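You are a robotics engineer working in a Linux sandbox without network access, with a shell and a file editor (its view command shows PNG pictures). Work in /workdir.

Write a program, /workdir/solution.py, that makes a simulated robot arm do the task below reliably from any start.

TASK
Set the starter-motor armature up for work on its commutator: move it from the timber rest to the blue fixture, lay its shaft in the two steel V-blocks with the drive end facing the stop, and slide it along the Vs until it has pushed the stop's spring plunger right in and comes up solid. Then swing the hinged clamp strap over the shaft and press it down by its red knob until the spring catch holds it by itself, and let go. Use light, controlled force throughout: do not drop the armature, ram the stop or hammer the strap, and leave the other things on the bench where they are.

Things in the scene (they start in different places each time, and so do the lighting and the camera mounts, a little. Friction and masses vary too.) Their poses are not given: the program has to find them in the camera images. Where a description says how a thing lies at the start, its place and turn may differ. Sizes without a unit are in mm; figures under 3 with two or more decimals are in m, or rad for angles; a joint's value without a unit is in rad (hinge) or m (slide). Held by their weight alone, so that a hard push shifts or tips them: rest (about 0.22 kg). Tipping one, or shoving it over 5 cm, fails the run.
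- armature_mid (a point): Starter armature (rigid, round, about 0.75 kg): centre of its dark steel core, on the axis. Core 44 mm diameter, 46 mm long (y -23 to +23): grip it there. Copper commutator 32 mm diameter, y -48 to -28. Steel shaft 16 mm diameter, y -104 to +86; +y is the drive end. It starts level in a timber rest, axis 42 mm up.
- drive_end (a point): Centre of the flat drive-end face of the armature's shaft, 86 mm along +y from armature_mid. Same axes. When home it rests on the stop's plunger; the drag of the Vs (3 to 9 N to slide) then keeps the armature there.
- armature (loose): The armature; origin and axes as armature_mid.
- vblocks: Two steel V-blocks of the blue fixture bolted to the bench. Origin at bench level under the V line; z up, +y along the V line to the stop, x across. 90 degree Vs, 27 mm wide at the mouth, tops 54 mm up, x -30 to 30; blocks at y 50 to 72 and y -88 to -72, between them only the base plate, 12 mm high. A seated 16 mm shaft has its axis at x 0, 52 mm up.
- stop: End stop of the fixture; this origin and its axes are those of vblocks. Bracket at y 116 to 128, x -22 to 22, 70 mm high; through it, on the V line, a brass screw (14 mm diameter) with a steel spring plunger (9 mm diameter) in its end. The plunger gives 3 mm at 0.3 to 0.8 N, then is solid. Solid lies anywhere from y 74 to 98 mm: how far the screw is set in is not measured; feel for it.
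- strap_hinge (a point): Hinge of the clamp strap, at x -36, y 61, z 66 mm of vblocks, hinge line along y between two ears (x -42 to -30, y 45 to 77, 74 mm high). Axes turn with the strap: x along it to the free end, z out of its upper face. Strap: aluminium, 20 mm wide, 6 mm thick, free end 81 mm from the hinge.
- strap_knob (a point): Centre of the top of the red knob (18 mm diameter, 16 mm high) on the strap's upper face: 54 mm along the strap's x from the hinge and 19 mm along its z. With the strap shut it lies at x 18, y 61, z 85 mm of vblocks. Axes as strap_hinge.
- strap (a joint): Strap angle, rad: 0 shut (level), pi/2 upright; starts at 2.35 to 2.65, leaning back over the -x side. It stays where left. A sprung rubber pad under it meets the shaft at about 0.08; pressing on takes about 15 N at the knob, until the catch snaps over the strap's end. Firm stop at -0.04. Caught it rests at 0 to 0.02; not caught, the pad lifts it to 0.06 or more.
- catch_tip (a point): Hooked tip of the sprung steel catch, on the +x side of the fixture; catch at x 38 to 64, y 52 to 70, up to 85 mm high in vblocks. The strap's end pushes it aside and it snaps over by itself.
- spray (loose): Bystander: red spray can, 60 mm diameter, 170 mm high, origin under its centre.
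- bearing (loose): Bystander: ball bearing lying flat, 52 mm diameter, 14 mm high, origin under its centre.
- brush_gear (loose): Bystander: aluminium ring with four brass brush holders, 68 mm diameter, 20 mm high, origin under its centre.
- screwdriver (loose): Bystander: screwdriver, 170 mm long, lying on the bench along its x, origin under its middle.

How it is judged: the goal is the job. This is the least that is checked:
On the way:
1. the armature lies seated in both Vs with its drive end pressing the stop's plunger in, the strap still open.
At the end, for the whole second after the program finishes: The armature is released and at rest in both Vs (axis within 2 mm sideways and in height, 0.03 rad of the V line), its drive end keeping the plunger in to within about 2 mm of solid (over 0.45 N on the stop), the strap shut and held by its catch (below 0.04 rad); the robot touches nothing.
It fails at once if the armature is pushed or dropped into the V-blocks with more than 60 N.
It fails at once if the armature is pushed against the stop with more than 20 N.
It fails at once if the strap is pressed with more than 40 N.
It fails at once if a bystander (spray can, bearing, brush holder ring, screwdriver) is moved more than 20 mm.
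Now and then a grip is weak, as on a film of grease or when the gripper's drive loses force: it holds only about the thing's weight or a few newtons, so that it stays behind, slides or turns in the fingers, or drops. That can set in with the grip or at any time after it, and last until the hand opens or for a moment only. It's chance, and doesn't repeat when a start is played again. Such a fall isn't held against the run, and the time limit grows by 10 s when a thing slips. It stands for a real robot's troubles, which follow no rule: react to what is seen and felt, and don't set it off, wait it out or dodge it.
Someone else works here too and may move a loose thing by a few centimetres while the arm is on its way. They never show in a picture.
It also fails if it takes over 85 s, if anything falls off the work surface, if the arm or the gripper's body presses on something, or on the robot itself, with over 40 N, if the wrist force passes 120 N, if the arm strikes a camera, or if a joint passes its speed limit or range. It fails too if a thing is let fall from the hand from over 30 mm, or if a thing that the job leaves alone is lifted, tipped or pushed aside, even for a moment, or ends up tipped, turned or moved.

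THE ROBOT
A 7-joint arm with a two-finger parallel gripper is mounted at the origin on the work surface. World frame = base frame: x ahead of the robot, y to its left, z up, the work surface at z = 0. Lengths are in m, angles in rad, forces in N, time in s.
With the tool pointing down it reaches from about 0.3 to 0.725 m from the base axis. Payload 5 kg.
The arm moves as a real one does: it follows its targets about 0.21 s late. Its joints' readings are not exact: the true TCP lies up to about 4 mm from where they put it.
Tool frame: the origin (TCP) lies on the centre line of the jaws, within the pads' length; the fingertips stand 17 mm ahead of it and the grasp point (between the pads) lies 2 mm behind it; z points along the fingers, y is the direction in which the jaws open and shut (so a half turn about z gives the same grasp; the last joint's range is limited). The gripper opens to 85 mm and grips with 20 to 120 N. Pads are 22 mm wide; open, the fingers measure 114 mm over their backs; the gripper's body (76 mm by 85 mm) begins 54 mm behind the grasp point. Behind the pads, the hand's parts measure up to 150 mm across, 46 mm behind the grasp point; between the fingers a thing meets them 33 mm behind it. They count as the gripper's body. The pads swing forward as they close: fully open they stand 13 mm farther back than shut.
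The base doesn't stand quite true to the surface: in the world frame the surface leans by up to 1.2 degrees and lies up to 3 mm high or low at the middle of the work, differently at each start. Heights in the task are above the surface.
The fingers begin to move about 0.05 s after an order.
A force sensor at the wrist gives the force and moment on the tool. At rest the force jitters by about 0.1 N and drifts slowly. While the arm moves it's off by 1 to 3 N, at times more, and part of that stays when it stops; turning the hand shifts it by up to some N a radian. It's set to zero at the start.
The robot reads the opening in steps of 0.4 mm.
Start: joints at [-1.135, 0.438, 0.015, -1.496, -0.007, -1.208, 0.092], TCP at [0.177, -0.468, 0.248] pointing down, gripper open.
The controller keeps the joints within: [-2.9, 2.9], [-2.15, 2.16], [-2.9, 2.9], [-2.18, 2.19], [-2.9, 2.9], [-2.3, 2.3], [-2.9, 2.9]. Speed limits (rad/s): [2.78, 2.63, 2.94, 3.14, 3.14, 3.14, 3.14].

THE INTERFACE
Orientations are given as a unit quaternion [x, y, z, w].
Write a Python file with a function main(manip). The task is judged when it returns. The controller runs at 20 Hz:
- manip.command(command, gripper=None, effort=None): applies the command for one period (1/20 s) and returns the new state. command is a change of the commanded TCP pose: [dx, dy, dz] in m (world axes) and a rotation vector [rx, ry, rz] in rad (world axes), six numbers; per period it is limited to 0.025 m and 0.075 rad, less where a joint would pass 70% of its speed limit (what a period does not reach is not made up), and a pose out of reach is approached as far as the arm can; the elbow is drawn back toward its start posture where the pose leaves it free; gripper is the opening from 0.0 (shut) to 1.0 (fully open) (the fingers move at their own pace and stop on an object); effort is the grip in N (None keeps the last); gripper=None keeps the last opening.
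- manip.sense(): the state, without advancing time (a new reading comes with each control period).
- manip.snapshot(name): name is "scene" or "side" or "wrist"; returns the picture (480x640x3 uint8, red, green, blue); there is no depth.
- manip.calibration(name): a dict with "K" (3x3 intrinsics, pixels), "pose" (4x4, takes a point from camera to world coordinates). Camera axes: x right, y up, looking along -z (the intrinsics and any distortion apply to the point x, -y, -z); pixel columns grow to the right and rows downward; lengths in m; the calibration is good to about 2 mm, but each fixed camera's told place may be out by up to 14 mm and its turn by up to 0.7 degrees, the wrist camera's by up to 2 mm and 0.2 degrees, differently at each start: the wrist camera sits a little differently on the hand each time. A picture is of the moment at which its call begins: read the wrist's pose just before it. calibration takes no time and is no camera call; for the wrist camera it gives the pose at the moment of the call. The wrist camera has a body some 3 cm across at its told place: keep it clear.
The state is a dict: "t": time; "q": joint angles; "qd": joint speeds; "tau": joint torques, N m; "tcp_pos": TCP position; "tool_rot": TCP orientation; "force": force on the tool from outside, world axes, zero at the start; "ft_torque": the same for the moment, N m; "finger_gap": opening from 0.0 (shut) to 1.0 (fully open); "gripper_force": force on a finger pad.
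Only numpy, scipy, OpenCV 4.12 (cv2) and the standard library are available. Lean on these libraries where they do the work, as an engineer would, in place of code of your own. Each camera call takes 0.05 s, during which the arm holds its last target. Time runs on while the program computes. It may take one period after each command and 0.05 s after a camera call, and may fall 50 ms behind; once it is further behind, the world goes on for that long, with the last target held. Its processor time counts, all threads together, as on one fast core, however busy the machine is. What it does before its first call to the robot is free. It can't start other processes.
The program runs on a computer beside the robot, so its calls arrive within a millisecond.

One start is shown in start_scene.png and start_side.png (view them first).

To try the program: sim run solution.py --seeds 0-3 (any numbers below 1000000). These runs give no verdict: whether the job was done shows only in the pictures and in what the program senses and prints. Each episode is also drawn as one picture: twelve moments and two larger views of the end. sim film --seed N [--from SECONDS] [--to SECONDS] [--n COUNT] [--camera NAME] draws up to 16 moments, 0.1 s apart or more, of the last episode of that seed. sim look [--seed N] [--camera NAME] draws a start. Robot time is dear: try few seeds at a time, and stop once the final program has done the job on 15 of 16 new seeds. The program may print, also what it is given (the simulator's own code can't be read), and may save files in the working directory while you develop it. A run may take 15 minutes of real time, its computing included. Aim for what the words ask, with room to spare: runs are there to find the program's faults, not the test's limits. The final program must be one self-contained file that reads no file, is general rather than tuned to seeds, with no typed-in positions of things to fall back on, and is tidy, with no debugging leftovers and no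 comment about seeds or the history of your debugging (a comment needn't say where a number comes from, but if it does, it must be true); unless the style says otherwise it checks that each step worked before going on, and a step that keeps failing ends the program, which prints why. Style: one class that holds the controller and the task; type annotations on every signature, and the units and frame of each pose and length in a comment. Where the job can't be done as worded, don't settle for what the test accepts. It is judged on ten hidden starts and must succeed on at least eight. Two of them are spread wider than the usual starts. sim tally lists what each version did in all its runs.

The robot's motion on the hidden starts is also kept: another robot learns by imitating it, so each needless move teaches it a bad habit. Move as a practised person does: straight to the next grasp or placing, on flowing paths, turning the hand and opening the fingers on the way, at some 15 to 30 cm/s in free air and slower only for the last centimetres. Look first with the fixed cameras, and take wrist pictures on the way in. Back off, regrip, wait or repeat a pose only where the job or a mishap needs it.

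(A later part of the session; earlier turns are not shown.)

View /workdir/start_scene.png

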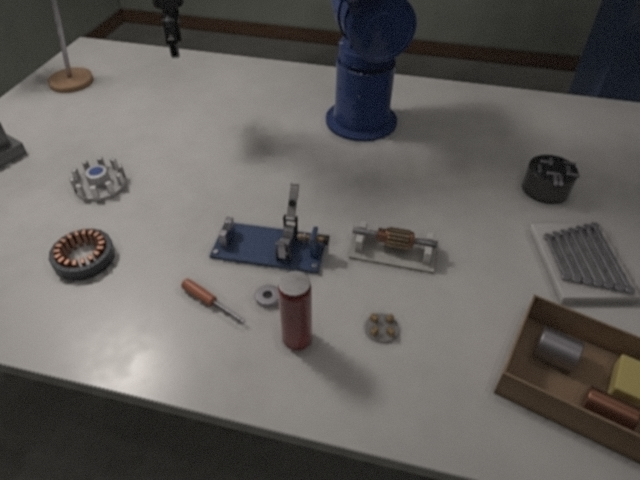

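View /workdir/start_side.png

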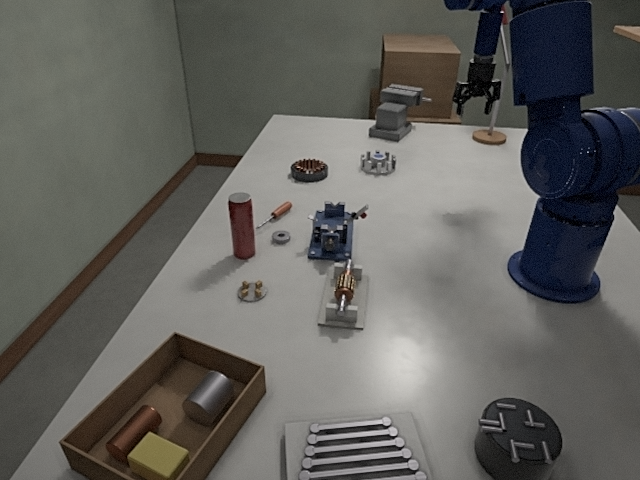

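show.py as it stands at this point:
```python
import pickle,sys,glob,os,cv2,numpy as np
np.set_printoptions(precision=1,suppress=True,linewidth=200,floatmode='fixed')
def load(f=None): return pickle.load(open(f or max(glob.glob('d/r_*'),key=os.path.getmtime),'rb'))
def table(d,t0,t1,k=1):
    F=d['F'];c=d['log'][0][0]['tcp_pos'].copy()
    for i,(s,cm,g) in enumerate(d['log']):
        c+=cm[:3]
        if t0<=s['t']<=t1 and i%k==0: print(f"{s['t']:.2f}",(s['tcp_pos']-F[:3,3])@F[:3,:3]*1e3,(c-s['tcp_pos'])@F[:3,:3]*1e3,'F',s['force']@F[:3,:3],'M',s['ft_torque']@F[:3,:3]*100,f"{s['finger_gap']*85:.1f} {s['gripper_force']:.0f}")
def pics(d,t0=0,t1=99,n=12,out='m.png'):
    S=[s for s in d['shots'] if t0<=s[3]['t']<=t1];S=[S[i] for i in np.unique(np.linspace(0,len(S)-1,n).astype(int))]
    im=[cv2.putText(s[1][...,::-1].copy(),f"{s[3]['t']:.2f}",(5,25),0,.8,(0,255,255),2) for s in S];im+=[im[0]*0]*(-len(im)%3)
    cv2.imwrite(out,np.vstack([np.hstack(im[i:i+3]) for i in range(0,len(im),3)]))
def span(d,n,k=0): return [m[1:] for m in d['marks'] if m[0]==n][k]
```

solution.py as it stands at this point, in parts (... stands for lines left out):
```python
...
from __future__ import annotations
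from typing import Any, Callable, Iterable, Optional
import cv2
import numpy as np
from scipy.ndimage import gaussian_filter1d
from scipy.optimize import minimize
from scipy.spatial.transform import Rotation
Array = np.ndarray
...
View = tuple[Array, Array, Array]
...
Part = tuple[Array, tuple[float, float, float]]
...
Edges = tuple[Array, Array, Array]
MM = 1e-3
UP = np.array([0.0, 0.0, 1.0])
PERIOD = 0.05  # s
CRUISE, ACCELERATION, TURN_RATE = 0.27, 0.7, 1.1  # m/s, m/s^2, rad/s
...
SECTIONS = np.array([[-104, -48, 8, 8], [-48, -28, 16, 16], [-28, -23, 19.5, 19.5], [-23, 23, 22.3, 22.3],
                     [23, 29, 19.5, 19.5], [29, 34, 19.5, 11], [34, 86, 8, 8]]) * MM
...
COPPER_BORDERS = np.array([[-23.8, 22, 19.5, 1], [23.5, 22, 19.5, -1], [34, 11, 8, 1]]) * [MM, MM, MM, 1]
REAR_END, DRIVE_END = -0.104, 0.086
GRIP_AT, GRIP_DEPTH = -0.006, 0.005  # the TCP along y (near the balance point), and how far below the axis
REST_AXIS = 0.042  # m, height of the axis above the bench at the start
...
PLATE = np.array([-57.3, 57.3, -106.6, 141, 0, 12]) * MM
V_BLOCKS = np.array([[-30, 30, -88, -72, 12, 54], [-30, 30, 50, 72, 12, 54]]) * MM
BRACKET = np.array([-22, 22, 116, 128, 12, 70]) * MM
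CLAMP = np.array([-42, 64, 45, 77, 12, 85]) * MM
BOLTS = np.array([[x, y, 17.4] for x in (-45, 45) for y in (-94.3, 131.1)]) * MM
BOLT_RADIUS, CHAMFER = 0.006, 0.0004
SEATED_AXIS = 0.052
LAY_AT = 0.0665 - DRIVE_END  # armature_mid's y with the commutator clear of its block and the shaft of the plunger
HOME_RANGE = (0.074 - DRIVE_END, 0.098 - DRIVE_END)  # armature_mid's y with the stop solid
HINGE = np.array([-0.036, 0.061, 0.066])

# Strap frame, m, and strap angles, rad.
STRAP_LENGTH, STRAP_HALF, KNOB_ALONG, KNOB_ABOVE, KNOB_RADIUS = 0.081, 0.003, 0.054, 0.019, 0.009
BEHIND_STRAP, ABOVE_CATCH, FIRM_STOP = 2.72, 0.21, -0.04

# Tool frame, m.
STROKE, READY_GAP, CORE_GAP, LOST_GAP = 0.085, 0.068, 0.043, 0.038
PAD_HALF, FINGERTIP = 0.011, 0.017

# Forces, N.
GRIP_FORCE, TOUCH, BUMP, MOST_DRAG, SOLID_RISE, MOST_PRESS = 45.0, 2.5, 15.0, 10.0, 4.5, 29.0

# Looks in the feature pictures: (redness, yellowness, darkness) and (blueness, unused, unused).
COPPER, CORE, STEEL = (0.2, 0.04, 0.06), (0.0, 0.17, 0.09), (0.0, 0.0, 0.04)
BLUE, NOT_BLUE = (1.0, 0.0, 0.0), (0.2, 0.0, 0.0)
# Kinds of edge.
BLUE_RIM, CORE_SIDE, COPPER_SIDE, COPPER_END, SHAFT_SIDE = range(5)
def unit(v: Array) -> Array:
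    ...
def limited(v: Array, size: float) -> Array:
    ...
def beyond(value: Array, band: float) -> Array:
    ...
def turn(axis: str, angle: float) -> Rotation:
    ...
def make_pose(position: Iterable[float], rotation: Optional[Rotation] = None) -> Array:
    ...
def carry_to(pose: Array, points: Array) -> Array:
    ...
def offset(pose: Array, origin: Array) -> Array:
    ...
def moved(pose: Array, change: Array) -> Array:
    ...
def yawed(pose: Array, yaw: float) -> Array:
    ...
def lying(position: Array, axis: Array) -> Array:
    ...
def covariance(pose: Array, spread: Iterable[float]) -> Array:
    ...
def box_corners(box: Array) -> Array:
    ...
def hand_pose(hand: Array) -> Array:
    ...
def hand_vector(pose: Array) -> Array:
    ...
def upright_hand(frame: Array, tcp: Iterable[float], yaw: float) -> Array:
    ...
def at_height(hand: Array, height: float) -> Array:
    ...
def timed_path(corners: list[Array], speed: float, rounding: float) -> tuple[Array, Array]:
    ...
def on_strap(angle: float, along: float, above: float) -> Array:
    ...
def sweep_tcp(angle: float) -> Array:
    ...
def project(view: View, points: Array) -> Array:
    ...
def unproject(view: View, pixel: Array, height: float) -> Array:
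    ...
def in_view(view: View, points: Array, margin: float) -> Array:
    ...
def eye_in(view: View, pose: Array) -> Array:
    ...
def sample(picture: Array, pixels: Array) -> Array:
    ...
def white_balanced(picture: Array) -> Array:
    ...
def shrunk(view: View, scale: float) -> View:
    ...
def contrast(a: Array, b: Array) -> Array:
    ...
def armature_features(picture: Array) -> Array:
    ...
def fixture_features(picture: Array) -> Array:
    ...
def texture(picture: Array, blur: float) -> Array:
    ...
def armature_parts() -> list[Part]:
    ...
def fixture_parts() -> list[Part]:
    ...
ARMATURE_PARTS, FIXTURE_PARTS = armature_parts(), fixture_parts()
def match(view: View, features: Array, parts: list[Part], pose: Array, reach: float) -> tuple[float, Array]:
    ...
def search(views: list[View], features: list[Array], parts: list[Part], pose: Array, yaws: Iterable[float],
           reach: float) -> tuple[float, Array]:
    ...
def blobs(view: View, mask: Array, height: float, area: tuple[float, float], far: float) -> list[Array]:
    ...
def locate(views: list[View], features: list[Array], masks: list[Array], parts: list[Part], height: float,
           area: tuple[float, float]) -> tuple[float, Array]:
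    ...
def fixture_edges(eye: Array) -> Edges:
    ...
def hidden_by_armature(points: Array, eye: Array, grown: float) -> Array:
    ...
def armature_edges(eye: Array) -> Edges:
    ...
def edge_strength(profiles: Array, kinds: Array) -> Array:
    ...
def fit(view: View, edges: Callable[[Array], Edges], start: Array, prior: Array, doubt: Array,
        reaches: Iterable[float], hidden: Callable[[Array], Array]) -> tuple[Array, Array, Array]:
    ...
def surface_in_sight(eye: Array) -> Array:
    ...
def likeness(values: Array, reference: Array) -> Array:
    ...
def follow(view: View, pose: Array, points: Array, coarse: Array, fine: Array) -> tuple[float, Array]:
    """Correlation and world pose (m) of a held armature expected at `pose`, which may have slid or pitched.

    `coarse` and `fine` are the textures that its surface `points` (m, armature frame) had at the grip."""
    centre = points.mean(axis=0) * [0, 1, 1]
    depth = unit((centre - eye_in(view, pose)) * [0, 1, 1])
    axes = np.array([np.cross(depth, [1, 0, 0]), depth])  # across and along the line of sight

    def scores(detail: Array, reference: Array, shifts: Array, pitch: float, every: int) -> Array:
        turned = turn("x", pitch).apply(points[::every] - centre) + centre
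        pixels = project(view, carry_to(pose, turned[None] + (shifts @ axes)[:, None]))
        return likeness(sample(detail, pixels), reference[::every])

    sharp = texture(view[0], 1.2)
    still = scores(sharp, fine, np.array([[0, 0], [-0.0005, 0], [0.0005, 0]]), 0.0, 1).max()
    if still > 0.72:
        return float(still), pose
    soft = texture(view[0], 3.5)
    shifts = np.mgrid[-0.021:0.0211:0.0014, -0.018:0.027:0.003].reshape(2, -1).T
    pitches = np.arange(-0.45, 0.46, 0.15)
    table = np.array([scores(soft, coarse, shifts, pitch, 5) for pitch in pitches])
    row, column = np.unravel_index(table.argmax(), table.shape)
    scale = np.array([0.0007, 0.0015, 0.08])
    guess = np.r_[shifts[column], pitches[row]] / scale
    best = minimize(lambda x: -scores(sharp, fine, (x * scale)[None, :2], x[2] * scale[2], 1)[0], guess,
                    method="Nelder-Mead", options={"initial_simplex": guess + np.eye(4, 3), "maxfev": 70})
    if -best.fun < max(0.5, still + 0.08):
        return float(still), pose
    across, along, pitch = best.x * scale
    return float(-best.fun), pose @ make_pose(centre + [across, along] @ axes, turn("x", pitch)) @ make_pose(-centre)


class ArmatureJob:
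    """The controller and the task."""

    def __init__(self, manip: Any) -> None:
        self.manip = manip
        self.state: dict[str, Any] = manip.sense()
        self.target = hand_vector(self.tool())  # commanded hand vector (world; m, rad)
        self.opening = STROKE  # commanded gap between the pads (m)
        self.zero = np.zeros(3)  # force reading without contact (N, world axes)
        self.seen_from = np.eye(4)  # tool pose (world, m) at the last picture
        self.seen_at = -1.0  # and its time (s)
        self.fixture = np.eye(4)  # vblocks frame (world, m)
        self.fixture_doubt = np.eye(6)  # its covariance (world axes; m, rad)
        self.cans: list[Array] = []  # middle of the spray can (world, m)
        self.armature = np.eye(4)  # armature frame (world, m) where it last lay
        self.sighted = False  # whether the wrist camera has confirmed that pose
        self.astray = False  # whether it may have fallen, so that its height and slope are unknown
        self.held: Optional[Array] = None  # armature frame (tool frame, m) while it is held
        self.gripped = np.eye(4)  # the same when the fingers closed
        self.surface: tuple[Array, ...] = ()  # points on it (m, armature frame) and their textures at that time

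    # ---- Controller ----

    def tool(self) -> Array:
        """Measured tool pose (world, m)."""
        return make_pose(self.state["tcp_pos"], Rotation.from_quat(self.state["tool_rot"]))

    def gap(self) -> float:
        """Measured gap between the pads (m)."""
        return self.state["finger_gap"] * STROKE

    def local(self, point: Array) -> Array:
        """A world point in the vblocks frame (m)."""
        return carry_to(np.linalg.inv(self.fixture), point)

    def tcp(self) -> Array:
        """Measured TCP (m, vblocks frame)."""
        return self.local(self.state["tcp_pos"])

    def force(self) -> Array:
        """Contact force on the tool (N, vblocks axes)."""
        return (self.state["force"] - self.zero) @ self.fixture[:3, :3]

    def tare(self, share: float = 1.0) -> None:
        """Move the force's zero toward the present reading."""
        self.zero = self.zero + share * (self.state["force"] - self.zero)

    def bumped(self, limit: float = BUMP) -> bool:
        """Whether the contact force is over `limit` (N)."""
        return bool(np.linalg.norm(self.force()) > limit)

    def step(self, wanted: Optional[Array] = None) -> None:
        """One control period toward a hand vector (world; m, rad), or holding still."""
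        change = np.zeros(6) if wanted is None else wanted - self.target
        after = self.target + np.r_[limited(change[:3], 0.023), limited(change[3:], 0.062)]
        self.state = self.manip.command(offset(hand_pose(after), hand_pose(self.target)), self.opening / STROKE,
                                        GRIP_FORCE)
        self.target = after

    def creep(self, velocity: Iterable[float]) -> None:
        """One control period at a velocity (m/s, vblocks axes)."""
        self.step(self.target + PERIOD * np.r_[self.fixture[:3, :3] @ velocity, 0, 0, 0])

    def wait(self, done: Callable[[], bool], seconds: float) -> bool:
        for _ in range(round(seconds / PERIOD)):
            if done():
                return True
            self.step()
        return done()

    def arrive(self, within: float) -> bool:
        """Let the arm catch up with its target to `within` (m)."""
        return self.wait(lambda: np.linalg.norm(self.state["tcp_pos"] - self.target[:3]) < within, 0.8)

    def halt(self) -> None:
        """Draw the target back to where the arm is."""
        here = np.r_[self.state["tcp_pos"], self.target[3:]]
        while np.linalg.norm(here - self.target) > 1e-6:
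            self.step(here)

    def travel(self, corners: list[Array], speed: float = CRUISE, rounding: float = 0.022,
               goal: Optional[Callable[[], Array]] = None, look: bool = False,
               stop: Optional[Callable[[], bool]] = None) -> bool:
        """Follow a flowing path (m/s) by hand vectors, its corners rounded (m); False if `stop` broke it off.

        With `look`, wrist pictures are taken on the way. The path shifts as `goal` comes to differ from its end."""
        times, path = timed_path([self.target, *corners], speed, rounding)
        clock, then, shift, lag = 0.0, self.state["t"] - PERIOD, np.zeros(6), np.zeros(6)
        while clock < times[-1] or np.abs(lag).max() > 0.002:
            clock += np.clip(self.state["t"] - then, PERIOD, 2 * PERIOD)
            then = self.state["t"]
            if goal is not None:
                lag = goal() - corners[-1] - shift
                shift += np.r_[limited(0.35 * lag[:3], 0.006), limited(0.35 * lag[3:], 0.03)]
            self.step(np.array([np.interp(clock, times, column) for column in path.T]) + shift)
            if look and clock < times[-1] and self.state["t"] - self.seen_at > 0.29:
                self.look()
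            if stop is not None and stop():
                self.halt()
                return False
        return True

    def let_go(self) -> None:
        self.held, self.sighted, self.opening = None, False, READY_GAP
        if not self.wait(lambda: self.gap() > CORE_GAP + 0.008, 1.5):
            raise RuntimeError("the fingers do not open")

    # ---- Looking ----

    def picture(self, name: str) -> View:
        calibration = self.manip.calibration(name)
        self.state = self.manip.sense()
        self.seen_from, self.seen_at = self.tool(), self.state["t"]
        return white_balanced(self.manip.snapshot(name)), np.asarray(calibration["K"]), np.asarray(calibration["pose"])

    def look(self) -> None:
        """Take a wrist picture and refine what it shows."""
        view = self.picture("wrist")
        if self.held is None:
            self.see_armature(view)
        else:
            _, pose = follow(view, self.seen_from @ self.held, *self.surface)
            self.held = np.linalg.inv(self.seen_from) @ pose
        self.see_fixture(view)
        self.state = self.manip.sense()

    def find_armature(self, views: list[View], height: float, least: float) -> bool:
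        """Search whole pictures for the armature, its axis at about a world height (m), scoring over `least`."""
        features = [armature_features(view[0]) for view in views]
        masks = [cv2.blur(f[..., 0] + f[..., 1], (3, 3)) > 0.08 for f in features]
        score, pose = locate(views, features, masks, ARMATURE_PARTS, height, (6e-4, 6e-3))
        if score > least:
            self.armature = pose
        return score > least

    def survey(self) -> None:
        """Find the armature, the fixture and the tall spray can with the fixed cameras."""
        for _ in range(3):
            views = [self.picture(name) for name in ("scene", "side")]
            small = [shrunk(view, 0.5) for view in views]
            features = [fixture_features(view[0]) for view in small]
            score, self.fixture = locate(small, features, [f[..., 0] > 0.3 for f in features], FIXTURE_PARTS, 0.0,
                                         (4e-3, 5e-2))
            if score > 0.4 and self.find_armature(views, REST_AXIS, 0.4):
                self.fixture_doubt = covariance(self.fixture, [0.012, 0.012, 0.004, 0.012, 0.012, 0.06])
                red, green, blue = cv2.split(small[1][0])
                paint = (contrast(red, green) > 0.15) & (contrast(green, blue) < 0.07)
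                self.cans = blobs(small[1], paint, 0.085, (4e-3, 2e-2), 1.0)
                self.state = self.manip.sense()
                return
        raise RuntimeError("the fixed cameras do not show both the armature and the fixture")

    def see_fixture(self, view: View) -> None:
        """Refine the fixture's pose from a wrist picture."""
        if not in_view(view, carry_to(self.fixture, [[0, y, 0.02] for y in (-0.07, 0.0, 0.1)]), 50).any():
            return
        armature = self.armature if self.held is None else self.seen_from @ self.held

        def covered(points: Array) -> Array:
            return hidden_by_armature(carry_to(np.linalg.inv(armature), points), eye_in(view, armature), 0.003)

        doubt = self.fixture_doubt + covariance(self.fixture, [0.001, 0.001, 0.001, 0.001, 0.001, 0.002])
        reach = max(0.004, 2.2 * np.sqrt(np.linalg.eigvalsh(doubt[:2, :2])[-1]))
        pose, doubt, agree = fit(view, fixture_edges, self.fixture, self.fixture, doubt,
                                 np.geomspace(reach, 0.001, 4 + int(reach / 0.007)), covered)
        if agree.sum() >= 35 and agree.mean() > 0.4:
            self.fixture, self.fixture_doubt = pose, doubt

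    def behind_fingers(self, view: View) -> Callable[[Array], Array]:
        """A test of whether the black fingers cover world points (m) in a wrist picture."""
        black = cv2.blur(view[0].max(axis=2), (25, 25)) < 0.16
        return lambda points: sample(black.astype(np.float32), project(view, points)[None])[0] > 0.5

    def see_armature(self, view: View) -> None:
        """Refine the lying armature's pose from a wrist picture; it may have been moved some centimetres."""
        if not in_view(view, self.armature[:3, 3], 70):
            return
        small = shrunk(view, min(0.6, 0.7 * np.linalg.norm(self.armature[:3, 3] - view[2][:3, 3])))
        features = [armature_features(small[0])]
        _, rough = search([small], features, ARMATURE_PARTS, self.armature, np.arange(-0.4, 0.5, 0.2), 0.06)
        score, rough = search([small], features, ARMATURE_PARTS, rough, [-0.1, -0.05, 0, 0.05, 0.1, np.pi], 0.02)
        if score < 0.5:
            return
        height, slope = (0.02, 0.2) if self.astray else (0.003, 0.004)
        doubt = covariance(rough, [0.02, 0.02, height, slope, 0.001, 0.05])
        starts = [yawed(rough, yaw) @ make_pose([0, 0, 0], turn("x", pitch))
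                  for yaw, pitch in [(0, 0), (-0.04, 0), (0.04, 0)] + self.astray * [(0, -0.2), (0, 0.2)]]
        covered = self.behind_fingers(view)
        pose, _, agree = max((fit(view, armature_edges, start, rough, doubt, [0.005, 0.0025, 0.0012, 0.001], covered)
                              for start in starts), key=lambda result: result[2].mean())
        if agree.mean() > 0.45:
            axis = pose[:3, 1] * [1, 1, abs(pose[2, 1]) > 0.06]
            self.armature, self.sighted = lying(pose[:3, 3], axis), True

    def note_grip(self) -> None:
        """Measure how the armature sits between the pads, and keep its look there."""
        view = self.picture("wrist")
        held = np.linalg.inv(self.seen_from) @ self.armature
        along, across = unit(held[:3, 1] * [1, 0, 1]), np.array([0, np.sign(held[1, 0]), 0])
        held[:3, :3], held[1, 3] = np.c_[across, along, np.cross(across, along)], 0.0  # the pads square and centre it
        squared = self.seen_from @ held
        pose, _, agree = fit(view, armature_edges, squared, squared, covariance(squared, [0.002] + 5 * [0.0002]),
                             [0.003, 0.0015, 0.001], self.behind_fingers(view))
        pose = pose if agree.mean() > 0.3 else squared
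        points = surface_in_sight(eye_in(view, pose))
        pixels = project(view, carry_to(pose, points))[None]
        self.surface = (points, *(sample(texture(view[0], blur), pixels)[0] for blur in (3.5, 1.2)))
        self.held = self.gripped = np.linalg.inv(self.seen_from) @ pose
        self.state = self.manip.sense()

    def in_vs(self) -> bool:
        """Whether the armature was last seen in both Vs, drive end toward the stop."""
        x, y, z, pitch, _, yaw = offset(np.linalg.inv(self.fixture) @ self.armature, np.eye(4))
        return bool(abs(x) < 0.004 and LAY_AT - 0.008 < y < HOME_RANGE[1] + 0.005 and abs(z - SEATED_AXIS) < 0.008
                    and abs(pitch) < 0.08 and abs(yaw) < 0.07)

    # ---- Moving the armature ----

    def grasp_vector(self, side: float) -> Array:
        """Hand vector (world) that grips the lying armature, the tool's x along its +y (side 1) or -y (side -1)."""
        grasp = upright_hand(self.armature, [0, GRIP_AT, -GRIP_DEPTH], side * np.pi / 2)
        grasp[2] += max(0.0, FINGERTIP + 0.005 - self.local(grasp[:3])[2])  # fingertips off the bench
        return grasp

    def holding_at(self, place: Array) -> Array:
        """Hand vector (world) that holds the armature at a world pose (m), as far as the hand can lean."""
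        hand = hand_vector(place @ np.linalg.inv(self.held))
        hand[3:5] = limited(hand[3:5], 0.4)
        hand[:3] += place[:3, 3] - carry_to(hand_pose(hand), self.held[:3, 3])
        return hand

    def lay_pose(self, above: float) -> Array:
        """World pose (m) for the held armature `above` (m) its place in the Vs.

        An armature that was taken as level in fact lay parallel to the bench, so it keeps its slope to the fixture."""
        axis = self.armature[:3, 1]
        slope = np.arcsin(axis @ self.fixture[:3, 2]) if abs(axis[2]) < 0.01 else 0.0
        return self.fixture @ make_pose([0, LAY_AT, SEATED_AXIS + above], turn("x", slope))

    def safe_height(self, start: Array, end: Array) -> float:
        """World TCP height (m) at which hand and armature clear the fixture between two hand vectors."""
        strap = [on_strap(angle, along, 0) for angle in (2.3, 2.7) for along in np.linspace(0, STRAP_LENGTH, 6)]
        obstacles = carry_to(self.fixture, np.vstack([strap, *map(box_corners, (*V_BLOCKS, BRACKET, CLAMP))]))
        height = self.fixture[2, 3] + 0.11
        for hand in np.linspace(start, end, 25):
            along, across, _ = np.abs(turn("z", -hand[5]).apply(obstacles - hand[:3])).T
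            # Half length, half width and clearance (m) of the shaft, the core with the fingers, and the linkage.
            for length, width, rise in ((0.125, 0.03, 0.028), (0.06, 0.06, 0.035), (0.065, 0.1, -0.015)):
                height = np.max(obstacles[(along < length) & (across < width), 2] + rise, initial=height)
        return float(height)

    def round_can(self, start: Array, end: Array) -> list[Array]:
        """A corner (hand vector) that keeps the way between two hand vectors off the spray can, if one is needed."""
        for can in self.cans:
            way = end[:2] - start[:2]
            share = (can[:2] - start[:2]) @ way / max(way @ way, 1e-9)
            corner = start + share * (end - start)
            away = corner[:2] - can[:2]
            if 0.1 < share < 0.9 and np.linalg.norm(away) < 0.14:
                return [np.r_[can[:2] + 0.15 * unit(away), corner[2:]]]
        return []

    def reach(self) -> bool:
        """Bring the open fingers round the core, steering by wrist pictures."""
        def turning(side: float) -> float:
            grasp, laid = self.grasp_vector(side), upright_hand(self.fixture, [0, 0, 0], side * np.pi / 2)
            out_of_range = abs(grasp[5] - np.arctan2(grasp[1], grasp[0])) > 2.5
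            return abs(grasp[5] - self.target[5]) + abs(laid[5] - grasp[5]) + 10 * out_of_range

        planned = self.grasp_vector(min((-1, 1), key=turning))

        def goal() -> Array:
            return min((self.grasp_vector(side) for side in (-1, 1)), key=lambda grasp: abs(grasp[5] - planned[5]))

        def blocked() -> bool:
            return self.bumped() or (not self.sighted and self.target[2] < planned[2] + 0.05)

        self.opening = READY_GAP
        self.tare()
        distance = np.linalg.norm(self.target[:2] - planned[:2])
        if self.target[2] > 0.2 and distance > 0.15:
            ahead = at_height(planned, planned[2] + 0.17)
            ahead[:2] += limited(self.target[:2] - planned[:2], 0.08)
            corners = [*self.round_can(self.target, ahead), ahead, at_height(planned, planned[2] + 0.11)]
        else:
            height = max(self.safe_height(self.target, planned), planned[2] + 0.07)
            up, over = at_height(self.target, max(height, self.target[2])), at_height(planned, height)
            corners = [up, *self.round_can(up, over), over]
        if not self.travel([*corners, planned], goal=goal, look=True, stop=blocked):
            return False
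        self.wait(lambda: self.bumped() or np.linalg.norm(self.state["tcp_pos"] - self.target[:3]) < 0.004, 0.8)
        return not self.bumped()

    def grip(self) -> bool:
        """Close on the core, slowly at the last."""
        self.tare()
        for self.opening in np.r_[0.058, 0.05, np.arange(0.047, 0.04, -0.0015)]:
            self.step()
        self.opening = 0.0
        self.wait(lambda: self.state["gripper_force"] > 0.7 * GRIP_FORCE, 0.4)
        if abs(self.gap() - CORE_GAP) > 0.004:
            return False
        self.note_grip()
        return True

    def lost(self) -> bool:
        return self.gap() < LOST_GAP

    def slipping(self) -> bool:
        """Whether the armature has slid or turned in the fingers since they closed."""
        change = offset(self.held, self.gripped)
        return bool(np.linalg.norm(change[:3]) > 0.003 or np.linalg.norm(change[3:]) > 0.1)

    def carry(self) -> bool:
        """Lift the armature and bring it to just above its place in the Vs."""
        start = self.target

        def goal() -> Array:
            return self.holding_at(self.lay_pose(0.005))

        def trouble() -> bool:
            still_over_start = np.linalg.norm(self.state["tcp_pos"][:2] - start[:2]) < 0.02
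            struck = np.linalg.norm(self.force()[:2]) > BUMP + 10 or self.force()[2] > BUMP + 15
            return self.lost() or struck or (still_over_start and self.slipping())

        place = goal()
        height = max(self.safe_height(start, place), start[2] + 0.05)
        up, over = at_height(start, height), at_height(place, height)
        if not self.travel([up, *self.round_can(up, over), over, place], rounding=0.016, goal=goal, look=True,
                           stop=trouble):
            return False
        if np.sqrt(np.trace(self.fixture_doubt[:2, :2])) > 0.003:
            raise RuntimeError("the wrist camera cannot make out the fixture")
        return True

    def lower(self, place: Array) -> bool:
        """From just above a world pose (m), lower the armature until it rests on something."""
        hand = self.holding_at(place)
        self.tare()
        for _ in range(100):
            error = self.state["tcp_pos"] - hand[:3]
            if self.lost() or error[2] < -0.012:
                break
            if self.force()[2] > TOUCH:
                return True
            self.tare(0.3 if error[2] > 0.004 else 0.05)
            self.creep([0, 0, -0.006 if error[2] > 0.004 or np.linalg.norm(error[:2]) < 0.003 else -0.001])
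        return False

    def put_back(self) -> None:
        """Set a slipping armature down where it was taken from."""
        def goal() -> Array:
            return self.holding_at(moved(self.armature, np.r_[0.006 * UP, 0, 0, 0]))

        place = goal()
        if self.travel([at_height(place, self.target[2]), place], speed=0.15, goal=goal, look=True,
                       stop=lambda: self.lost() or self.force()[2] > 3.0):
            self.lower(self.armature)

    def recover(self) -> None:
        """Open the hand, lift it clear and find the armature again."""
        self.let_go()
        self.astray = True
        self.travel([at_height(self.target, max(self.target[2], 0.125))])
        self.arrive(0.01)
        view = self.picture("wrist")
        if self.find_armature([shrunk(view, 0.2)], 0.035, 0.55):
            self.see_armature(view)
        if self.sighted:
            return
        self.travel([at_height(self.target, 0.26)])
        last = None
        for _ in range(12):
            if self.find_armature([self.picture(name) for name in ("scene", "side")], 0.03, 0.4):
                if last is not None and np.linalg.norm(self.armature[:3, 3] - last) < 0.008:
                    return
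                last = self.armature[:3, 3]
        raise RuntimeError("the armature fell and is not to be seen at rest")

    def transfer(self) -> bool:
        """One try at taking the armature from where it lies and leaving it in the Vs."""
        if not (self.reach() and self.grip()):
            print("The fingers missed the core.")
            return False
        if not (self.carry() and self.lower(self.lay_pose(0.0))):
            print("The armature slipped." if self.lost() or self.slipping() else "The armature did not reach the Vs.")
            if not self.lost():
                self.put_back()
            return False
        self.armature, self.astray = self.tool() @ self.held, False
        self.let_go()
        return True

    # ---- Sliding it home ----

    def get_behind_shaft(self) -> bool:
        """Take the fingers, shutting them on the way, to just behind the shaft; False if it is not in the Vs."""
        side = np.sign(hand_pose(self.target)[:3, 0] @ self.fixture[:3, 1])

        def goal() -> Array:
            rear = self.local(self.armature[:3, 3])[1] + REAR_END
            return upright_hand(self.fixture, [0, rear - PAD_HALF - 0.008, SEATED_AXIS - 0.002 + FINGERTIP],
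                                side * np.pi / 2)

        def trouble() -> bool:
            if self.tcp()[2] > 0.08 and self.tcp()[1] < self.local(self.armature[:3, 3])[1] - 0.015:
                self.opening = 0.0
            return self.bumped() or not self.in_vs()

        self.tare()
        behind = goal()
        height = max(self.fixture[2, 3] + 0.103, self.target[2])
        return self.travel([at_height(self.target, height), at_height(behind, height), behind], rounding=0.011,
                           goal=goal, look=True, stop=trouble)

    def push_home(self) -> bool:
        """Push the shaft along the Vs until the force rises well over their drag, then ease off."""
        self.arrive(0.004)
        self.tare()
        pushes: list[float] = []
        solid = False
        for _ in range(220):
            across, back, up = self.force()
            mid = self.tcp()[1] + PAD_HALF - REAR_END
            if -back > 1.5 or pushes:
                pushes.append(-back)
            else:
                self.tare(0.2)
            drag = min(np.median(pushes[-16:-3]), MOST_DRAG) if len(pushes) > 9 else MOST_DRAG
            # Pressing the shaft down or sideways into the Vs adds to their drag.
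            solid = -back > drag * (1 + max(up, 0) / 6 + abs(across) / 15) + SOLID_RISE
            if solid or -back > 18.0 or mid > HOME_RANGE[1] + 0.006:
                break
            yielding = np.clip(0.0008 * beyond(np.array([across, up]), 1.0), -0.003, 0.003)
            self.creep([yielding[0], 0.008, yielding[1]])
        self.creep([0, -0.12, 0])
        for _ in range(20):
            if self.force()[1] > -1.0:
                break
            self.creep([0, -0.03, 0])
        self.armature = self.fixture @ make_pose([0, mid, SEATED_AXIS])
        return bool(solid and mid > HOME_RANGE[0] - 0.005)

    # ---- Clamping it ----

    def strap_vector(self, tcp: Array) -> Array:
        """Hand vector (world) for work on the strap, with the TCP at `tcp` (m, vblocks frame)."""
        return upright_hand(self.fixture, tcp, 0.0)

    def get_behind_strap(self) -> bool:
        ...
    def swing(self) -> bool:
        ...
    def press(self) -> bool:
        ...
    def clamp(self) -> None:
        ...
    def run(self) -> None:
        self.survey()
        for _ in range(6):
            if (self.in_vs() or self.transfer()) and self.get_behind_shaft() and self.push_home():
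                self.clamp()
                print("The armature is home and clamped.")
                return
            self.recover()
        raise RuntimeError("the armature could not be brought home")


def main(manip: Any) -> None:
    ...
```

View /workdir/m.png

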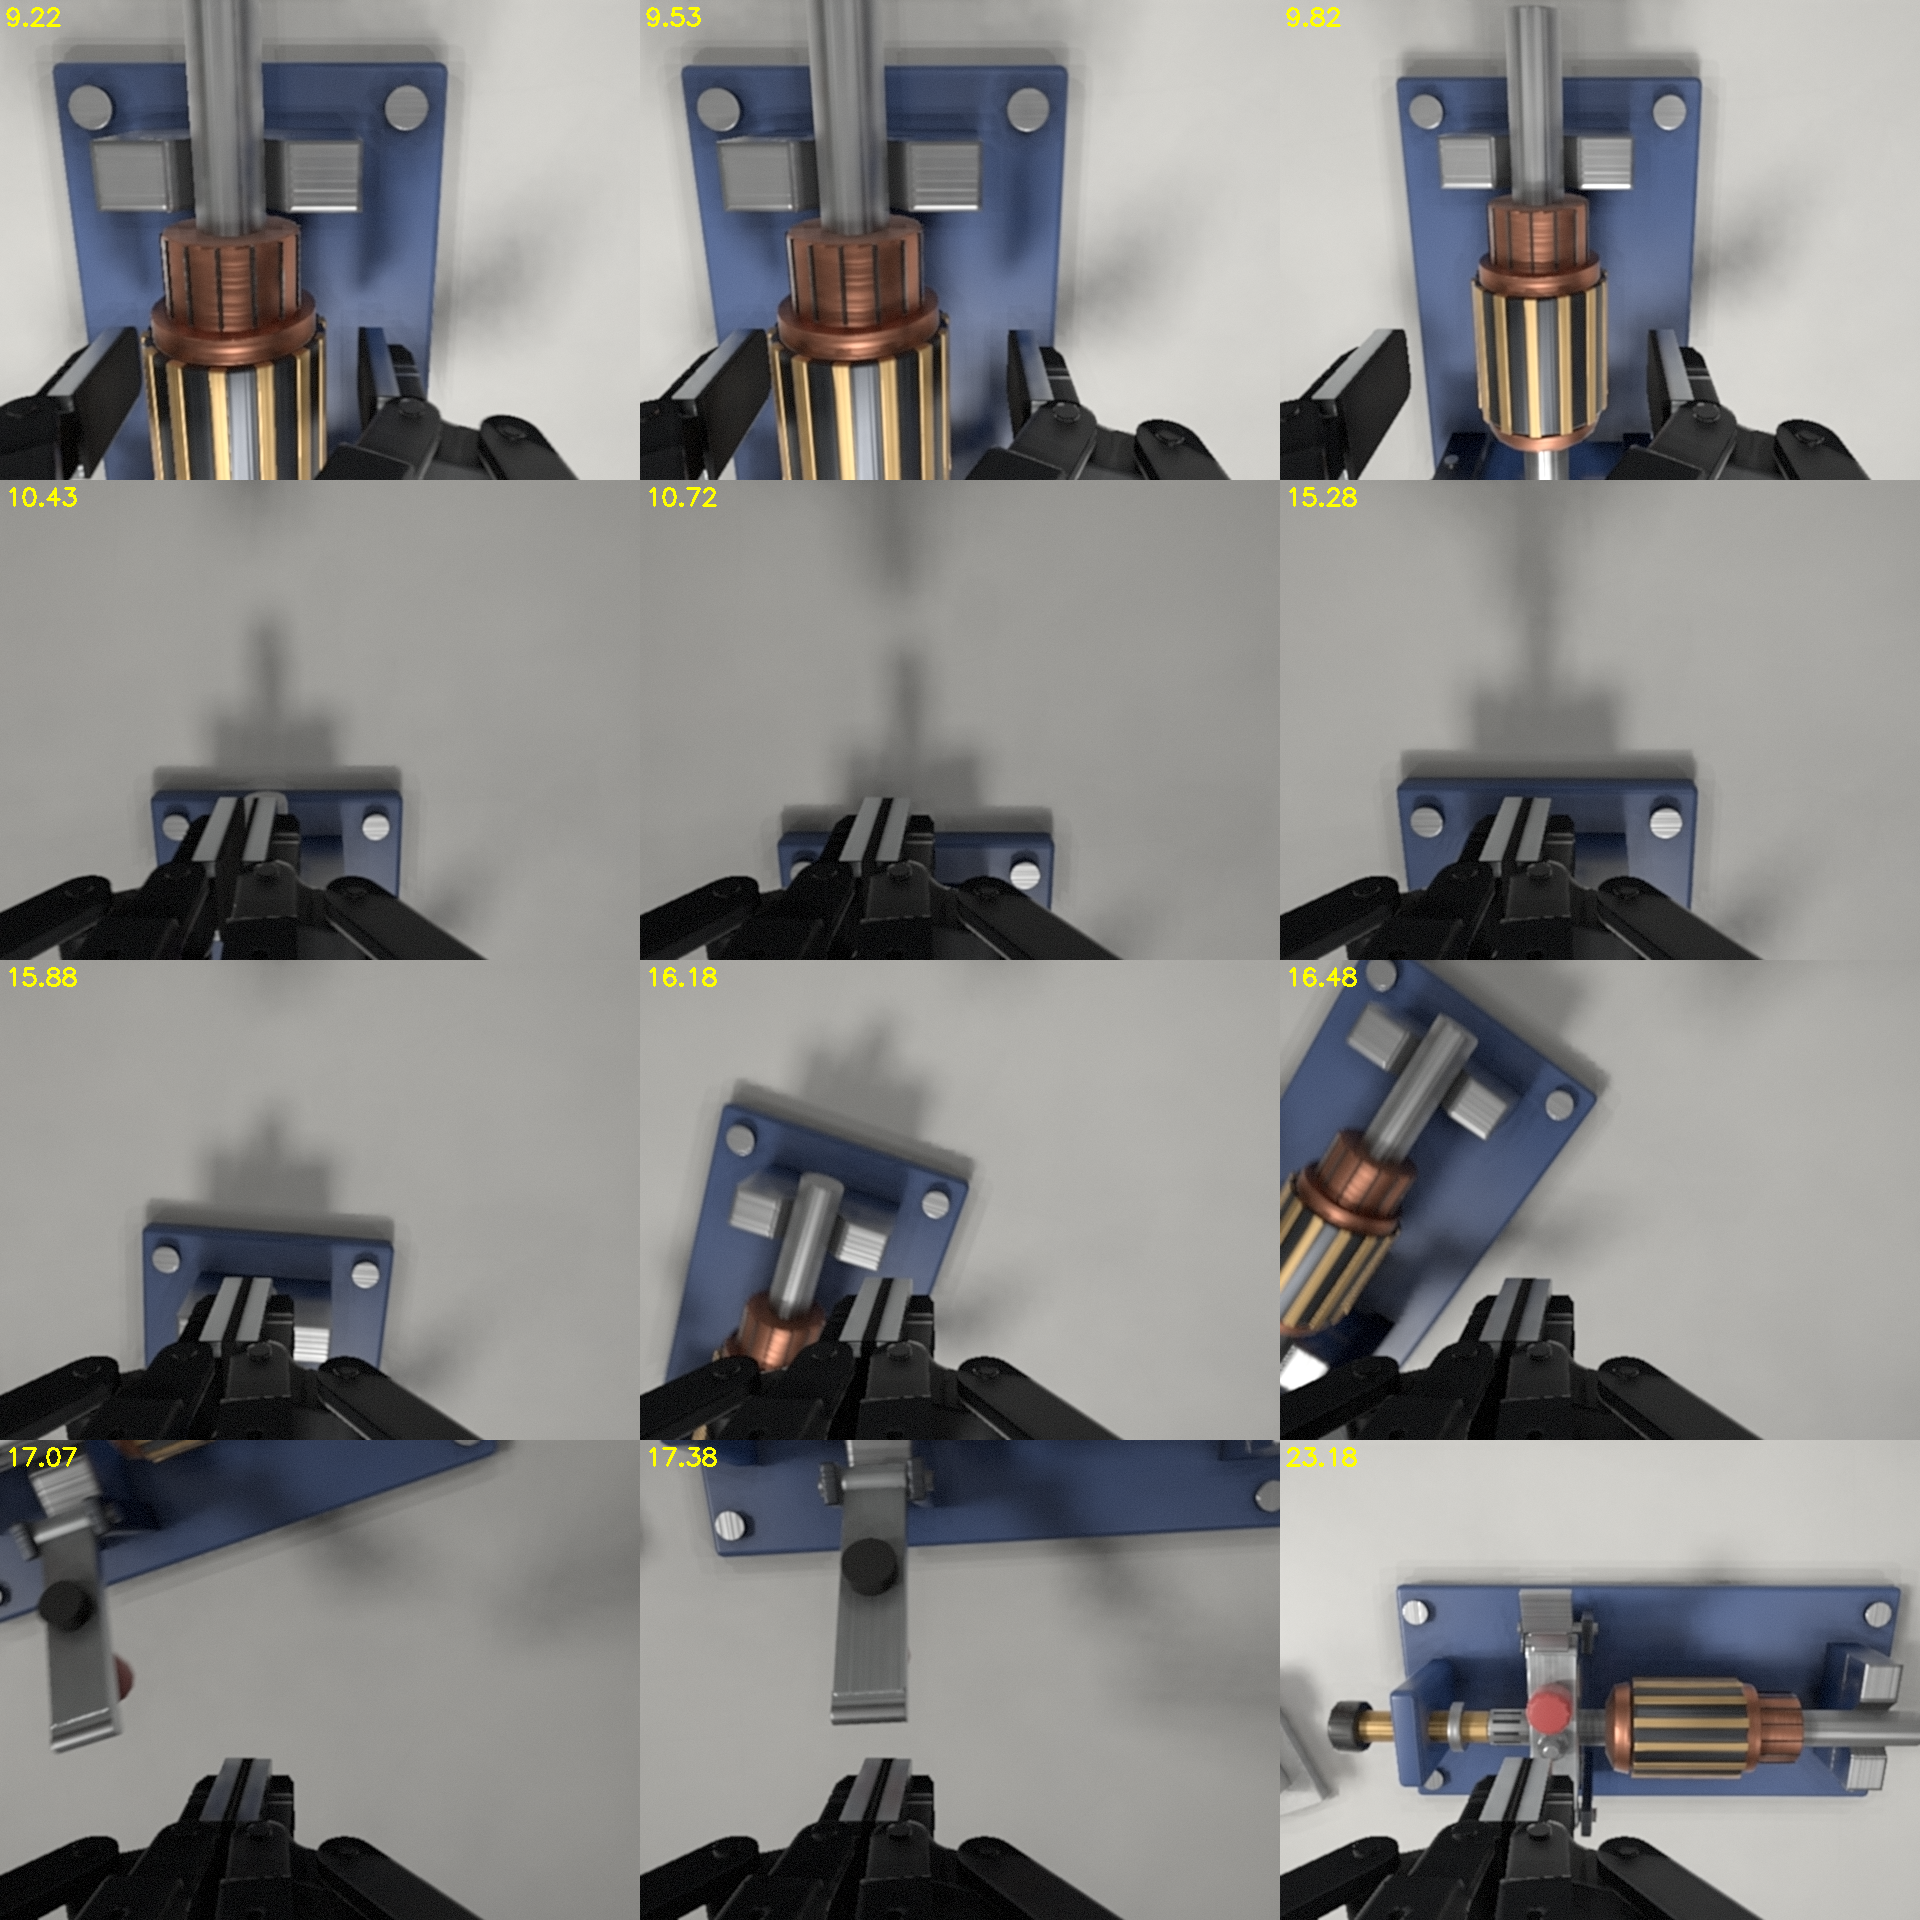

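```bash
cd /workdir; python3 - <<'E'
t=open('solution.py').read()
a=t.index("        def goal() -> Array:\n            rear =");b=t.index("    # ---- Clamping it")
t=t[:a]+'''        def behind(distance: float, height: float) -> Array:
            """Hand vector with the fingers' side `distance` (m) behind the shaft, their tips at `height` (m)."""
            rear = self.local(self.armature[:3, 3])[1] + REAR_END
            return upright_hand(self.fixture, [0, rear - PAD_HALF - distance, height + FINGERTIP], side * np.pi / 2)

        def trouble() -> bool:
            if self.tcp()[2] > 0.08 and self.tcp()[1] < self.local(self.armature[:3, 3])[1] - 0.01:
                self.opening = 0.0
            return self.bumped() or not self.in_vs()

        self.tare()
        over = behind(0.014, 0.087)
        corners = [at_height(self.target, max(over[2], self.target[2])), over, behind(0.014, PUSH_HEIGHT - 0.001),
                   behind(0.006, PUSH_HEIGHT)]
        return self.travel(corners, rounding=0.008, goal=lambda: behind(0.006, PUSH_HEIGHT), look=True, stop=trouble)

    def push(self) -> bool:
        """Push the shaft along the Vs until the force rises well over their drag, then ease off.

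        The fingers rise a little as they go: bearing down on the shaft's end would wedge it in the Vs."""
        self.tare()
        drags: list[float] = []  # N, as they would be under the armature's weight alone
        ceiling, solid = self.local(self.target[:3])[2] + 0.004, False
        for _ in range(160):
            across, back, up = self.force()
            mid = self.tcp()[1] + PAD_HALF - REAR_END
            loading = 1 + max(up / 6, up / 9, -0.4) + abs(across) / 15
            if -back > 1.5 or drags:
                drags.append(-back / loading)
            else:
                self.tare(0.2)
            drag = min(np.median(drags[-20:-3]), MOST_DRAG) if len(drags) > 7 else MOST_DRAG
            solid = -back > drag * loading + SOLID_RISE
            if solid or -back > MOST_PUSH or mid > HOME_RANGE[1] + 0.007:
                break
            rise = (0.003 if up > 1.5 else 0.0005) * (self.local(self.target[:3])[2] < ceiling)
            self.creep([np.clip(0.0006 * beyond(across, 1.0), -0.002, 0.002), 0.008, rise])
        self.creep([0, -0.12, 0])
        for _ in range(20):
            if self.force()[1] > -1.0:
                break
            self.creep([0, -0.03, 0])
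        self.armature = self.fixture @ make_pose([0, mid, SEATED_AXIS])
        return bool(solid and HOME_RANGE[0] - 0.005 < mid)

    def push_home(self) -> bool:
        """Push until the stop is solid, starting afresh if the shaft wedges short of it."""
        for _ in range(3):
            if self.push():
                return True
            print("The shaft did not come up solid.")
            if self.local(self.armature[:3, 3])[1] > HOME_RANGE[1] + 0.006:
                break
            self.arrive(0.003)
        return False

'''+t[b:]
t=t.replace("HINGE = np","PUSH_HEIGHT = 0.0505  # of the fingertips as they meet the shaft's rear end\nHINGE = np")
t=t.replace("GRIP_FORCE, TOUCH, BUMP, MOST_DRAG, SOLID_RISE, MOST_PRESS = 45.0, 2.5, 15.0, 10.0, 4.5, 29.0","GRIP_FORCE, TOUCH, BUMP = 45.0, 2.5, 15.0\nMOST_DRAG, SOLID_RISE, MOST_PUSH, MOST_PRESS = 10.0, 4.5, 20.0, 29.0")
open('solution.py','w').write(t)
E
cat > summ.py <<'E'
from show import *
def summ(f,verbose=False):
    d=load(f);F=d['F'];L=[s for s,_,_ in d['log']];t=np.array([s['t'] for s in L])
    P=(np.array([s['tcp_pos'] for s in L])-F[:3,3])@F[:3,:3]*1e3;W=np.array([s['force'] for s in L])@F[:3,:3];M=np.array([s['ft_torque'] for s in L])@F[:3,:3]
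    def sel(n,k=-1): a,b=span(d,n,k);return np.where((t>a)&(t<=b))[0]
    print(f,'fix',F[:2,3]*1e3,'cans',[c*1e3 for c in d['cans']])
    try:
        i=sel('lower');print('  lay',P[i[-1]],'W',W[i[3]],'COM',(np.mean(M[i[2:-3],0])-np.mean(M[sel('grip')[0]-6:sel('grip')[0],0]))*1e3/7.4)
        print('  ',[x.split('rel')[1] for x in d['tr'] if 'rel' in x and span(d,'get_behind_shaft',-1)[0]<=float(x.split()[0])<span(d,'push_home',-1)[0]])
        i=sel('push_home');print('  push y',-W[i[::4],1]);print('  push z',W[i[::4],2]);print('  tcp z',P[i[::8],2],'end',P[i[-1]],'tail',-W[i[-9:],1])
        i=sel('press');k=i[np.argmin(P[i,2])];print('  press bottom',P[k],'Fz',W[i[::2],2].round().astype(int),'lift',max([P[j,2] for j in i if j>k and W[j,2]>2.5])-P[k,2])
    except Exception as e: print('  ',repr(e))
if __name__=='__main__':
    for f in sys.argv[1:]: summ(f)
E
cat > go.sh <<'E'
cd /workdir; cat solution.py harness.py $2 > dev.py; sim run dev.py --seeds $1 > out.txt; grep -v "printed:\|drawn" out.txt | sed 's/peaks.*limit)://'; python3 summ.py $(grep -o 'd/r_[0-9]*.pkl' out.txt)
E
bash go.sh 3-8
```

```text
seed 3: ran (23.02 s, 0.22 s of it while the program computed)
   {'wrist_N': 32.51, 'joint_speed': 0.4}
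    The armature is home and clamped.
    survey@0.0(0N) reach@0.3(2N) grip@3.2(32N) carry@3.6(33N) lower@6.5(8N) get_behind_shaft@7.3(2N) push_home@9.1(11N) get_behind_strap@13.3(2N) swing@15.8(5N) press@17.7(21N)
    d/r_4710512317.pkl
seed 4: ran (27.03 s, 0.28 s of it while the program computed)
   {'wrist_N': 21.47, 'joint_speed': 0.29}
    The shaft did not come up solid.
    The armature is home and clamped.
    survey@0.0(0N) reach@0.4(2N) grip@4.6(19N) carry@5.1(15N) lower@8.2(7N) get_behind_shaft@9.4(3N) push_home@11.1(12N) get_behind_strap@17.9(2N) swing@20.4(7N) press@22.3(22N)
    d/r_4715712273.pkl
seed 5: ran (24.18 s, 0.33 s of it while the program computed)
   {'wrist_N': 20.84, 'joint_speed': 0.32}
    The armature is home and clamped.
    survey@0.0(0N) reach@0.4(3N) grip@3.3(21N) carry@3.7(18N) lower@6.7(7N) get_behind_shaft@7.7(3N) push_home@9.5(11N) get_behind_strap@14.9(2N) swing@17.4(6N) press@19.3(21N)
    d/r_4711068650.pkl
seed 6: ran (27.63 s, 0.28 s of it while the program computed)
   {'wrist_N': 21.85, 'joint_speed': 0.3}
    The armature is home and clamped.
    survey@0.0(0N) reach@0.4(2N) grip@5.0(9N) carry@5.5(10N) lower@9.2(8N) get_behind_shaft@10.4(2N) push_home@12.1(12N) get_behind_strap@17.5(3N) swing@20.1(4N) press@21.9(23N)
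    d/r_4717051898.pkl
seed 7: ran (23.38 s, 0.23 s of it while the program computed)
   {'wrist_N': 23.54, 'joint_speed': 0.25}
    The armature is home and clamped.
    survey@0.0(0N) reach@0.3(3N) grip@3.4(23N) carry@3.9(24N) lower@7.2(8N) get_behind_shaft@8.6(2N) push_home@10.3(14N) get_behind_strap@14.0(3N) swing@16.5(6N) press@18.4(19N)
    d/r_4740857734.pkl
seed 8: stopped at 16.40 s: the force at the wrist passed 120 N (16.4 s, 0.53 s of it while the program computed)
   {'wrist_N': 145.58, 'joint_speed': 0.68}
6 run
d/r_4710512317.pkl fix [562.6 234.0] cans [array([816.7,  22.7,  85.0])]
  lay [  1.0 -24.8  51.3] W [ 0.2  0.1 -8.0] COM 2.7471814315366214
   [' [ -1.0 -20.1  52.2  -6.8   3.4   0.9]', ' [ -0.8 -19.9  52.3  -6.0   6.0   2.1]', ' [ -0.6 -19.5  51.7  -6.2   8.4   0.5]']
  push y [0.3 0.4 0.4 0.3 0.2 6.4 7.3 5.4 4.8 5.6 4.0 4.5 4.9 4.8 5.0 4.8 4.7 4.9 4.2 8.3 7.7]
  push z [-0.5 -0.1 -0.0 -0.2 -0.0 -0.0  0.5 -1.5 -2.8 -1.5 -3.2 -2.9 -2.2 -2.0 -2.0 -1.9 -2.4 -2.7 -3.1 -3.2 -3.5]
  tcp z [69.4 68.3 68.3 68.5 68.7 69.1 69.5 69.6 69.7 69.9 70.1] end [   0.3 -112.0   70.0] tail [ 7.9  8.3  9.1 10.7  8.5  7.7  7.8  6.0  0.2]
  press bottom [ 12.9  58.2 100.9] Fz [ 0  0  0  0  0  0  7  8 11 14 11 10 11 10  8  7 10 10 11 11 12 12 16 18 10  7  6  6  5  5  0  0  0] lift 2.798128104450342
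d/r_4715712273.pkl fix [ 558.2 -240.9] cans [array([785.5,  65.0,  85.0])]
  lay [ -0.7 -29.2  49.2] W [-0.4  0.2 -6.9] COM 2.3612253226102737
   [' [  0.2 -21.8  52.0   1.8  -9.1   6.5]', ' [  0.2 -21.8  52.4   2.8 -10.7   7.1]', ' [  0.9 -20.2  49.0   3.3 -11.6   0.0]', ' [ -0.2 -19.8  50.4   3.5 -12.0  15.3]']
  push y [ 0.2 -0.5 -0.1  4.7  5.4 -0.9  0.4 -0.6 -0.3 -0.2 -0.5 -0.5 -0.4  3.6  3.4  3.8  4.0  4.4  4.6  4.4  4.7  2.7  3.3  3.6  3.5  3.5  3.3  3.9  3.3  3.4  3.4  3.6  7.8  9.6]
  push z [-0.1 -0.0 -0.2  3.6  4.1 -0.0  0.7 -0.1  0.1  0.3 -0.1  0.1 -0.0 -2.6 -2.1 -2.1 -1.8 -1.1 -1.4 -1.3 -1.6 -2.1 -2.5 -2.5 -2.7 -2.6 -2.6 -2.7 -2.3 -2.4 -2.5 -2.4 -2.7 -2.9]
  tcp z [70.1 67.5 66.8 70.0 69.8 68.9 66.8 69.1 69.8 69.9 70.0 70.4 70.6 70.8 71.0 71.2 71.6] end [   0.6 -108.1   71.8] tail [ 7.3  7.8  9.9 11.8  9.4  9.6  9.4  2.6 -0.9]
  press bottom [ 11.9  62.0 103.3] Fz [ 0  0  0  0  7  9 13 18 13 12 11 11  9 11 11 12 12 22 15  7  6  5  4  0  0  0  0] lift 2.6440134420627714
d/r_4711068650.pkl fix [489.6 247.8] cans [array([780.6,  34.5,  85.0])]
  lay [ -0.7 -23.2  49.2] W [ 0.4  0.3 -6.7] COM 2.7937049658915245
   [' [  1.3 -19.3  52.4  -7.3  -4.7 -16.0]', ' [  1.3 -19.0  52.0 -10.1  -7.8 -16.9]', ' [  0.2 -18.8  51.6 -11.2  -8.0  -6.3]']
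  push y [ 0.4 -0.1 -0.1 -0.1  0.1  4.2  4.5  5.1  4.9  4.8  4.9  4.6  4.4  3.5  3.4  3.6  3.4  3.6  3.4  3.4  3.8  3.8  3.6  3.8  3.8  7.2 10.0]
  push z [-0.5  0.2 -0.1  0.1  0.2  1.0 -1.3 -0.8 -0.9 -1.4 -1.2 -1.4 -1.7 -2.6 -2.4 -2.7 -2.7 -2.6 -2.8 -2.6 -2.5 -2.5 -2.3 -2.4 -2.3 -2.4 -2.4]
  tcp z [69.1 67.8 68.3 68.6 68.8 68.9 69.1 69.4 69.6 69.8 70.1 70.2 70.3 70.4] end [   0.9 -101.5   70.4] tail [ 5.8  7.2  8.7 10.4 10.0 10.0 10.1  3.6 -0.3]
  press bottom [ 14.1  57.7 102.9] Fz [ 0  0  0  0  6 10 14 20  6  9  9  8  7  9 10 11 11 13 20 14  8  7  7  6  5  0  0  0] lift 2.7030600638746023
d/r_4717051898.pkl fix [ 629.6 -214.8] cans [array([819.1,   5.8,  85.0])]
  lay [  0.3 -27.3  47.5] W [ 0.3 -0.2 -7.4] COM 3.09125162187641
   [' [  0.8 -20.5  52.2  -4.4  -7.4   3.3]', ' [  0.5 -20.7  52.6  -4.6 -10.5   3.6]', ' [ -0.3 -20.8  52.4  -4.7 -11.9  12.6]', ' [ -0.2 -19.5  52.3  -5.2 -12.4  13.8]']
  push y [-0.1  0.4  0.4  0.4  3.8  4.3  4.6  4.4  4.3  3.9  3.9  4.1  3.9  3.8  4.0  3.9  3.7  3.9  4.2  4.0  4.2  4.2  4.1  4.5  4.6  8.4 10.0]
  push z [-0.2  0.3  0.1  0.0 -2.6 -2.5 -2.4 -2.5 -2.6 -3.0 -2.8 -2.8 -2.8 -2.9 -2.8 -2.9 -2.7 -2.9 -2.9 -2.9 -2.6 -2.5 -2.8 -2.8 -2.7 -2.8 -3.0]
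  tcp z [70.1 65.8 67.9 68.4 68.7 68.9 69.1 69.3 69.5 69.7 69.9 70.1 70.3 70.9] end [   2.5 -103.1   72.0] tail [ 7.7  8.4 10.4 11.8  9.8 10.0 10.0  4.6 -0.4]
  press bottom [12.3 60.2 99.8] Fz [ 0  0  0  0  0  0  0  5  8 11 14 19  8 11 11 10  9  8 10 10 10 11 12 12 13 16 22 16  7  6  6  5  2  0  0  0  0] lift 2.6166662248204773
d/r_4740857734.pkl fix [400.3 281.4] cans [array([807.4,  86.0,  85.0])]
  lay [ -0.1 -25.8  48.5] W [ 0.0 -0.2 -7.3] COM 5.512156499031809
   [' [  0.1 -20.5  52.1  -9.8  -1.8  -4.4]', ' [ -0.1 -20.3  52.5 -10.7  -1.9  -3.2]', ' [ -0.1 -19.6  51.0 -11.9  -1.9  -2.4]']
  push y [ 0.6  0.1  0.4  0.0 10.6  7.9  4.2  1.4  4.4  4.5  4.8  5.0  3.9  3.8  3.9  4.6  5.8 13.4 -0.1]
  push z [ 0.0  0.4  0.1 -0.1  4.6  1.1 -2.8 -0.7 -2.1 -2.6 -1.9 -2.5 -3.0 -3.0 -2.8 -3.1 -3.0 -0.7 -0.2]
  tcp z [69.9 68.5 68.2 68.8 69.8 70.0 70.3 70.5 70.7 70.4] end [   0.9 -116.6   70.4] tail [ 5.8  8.1 10.2 12.9 13.4 13.3 12.8  5.6 -0.1]
  press bottom [ 14.5  59.3 102.0] Fz [ 0  0  0  0  0  7 10 14  9  8  9  9  7  6  9 10 11 11 12 16 17 10  7  7  6  6  5  0  0] lift 2.6364753908634952
```

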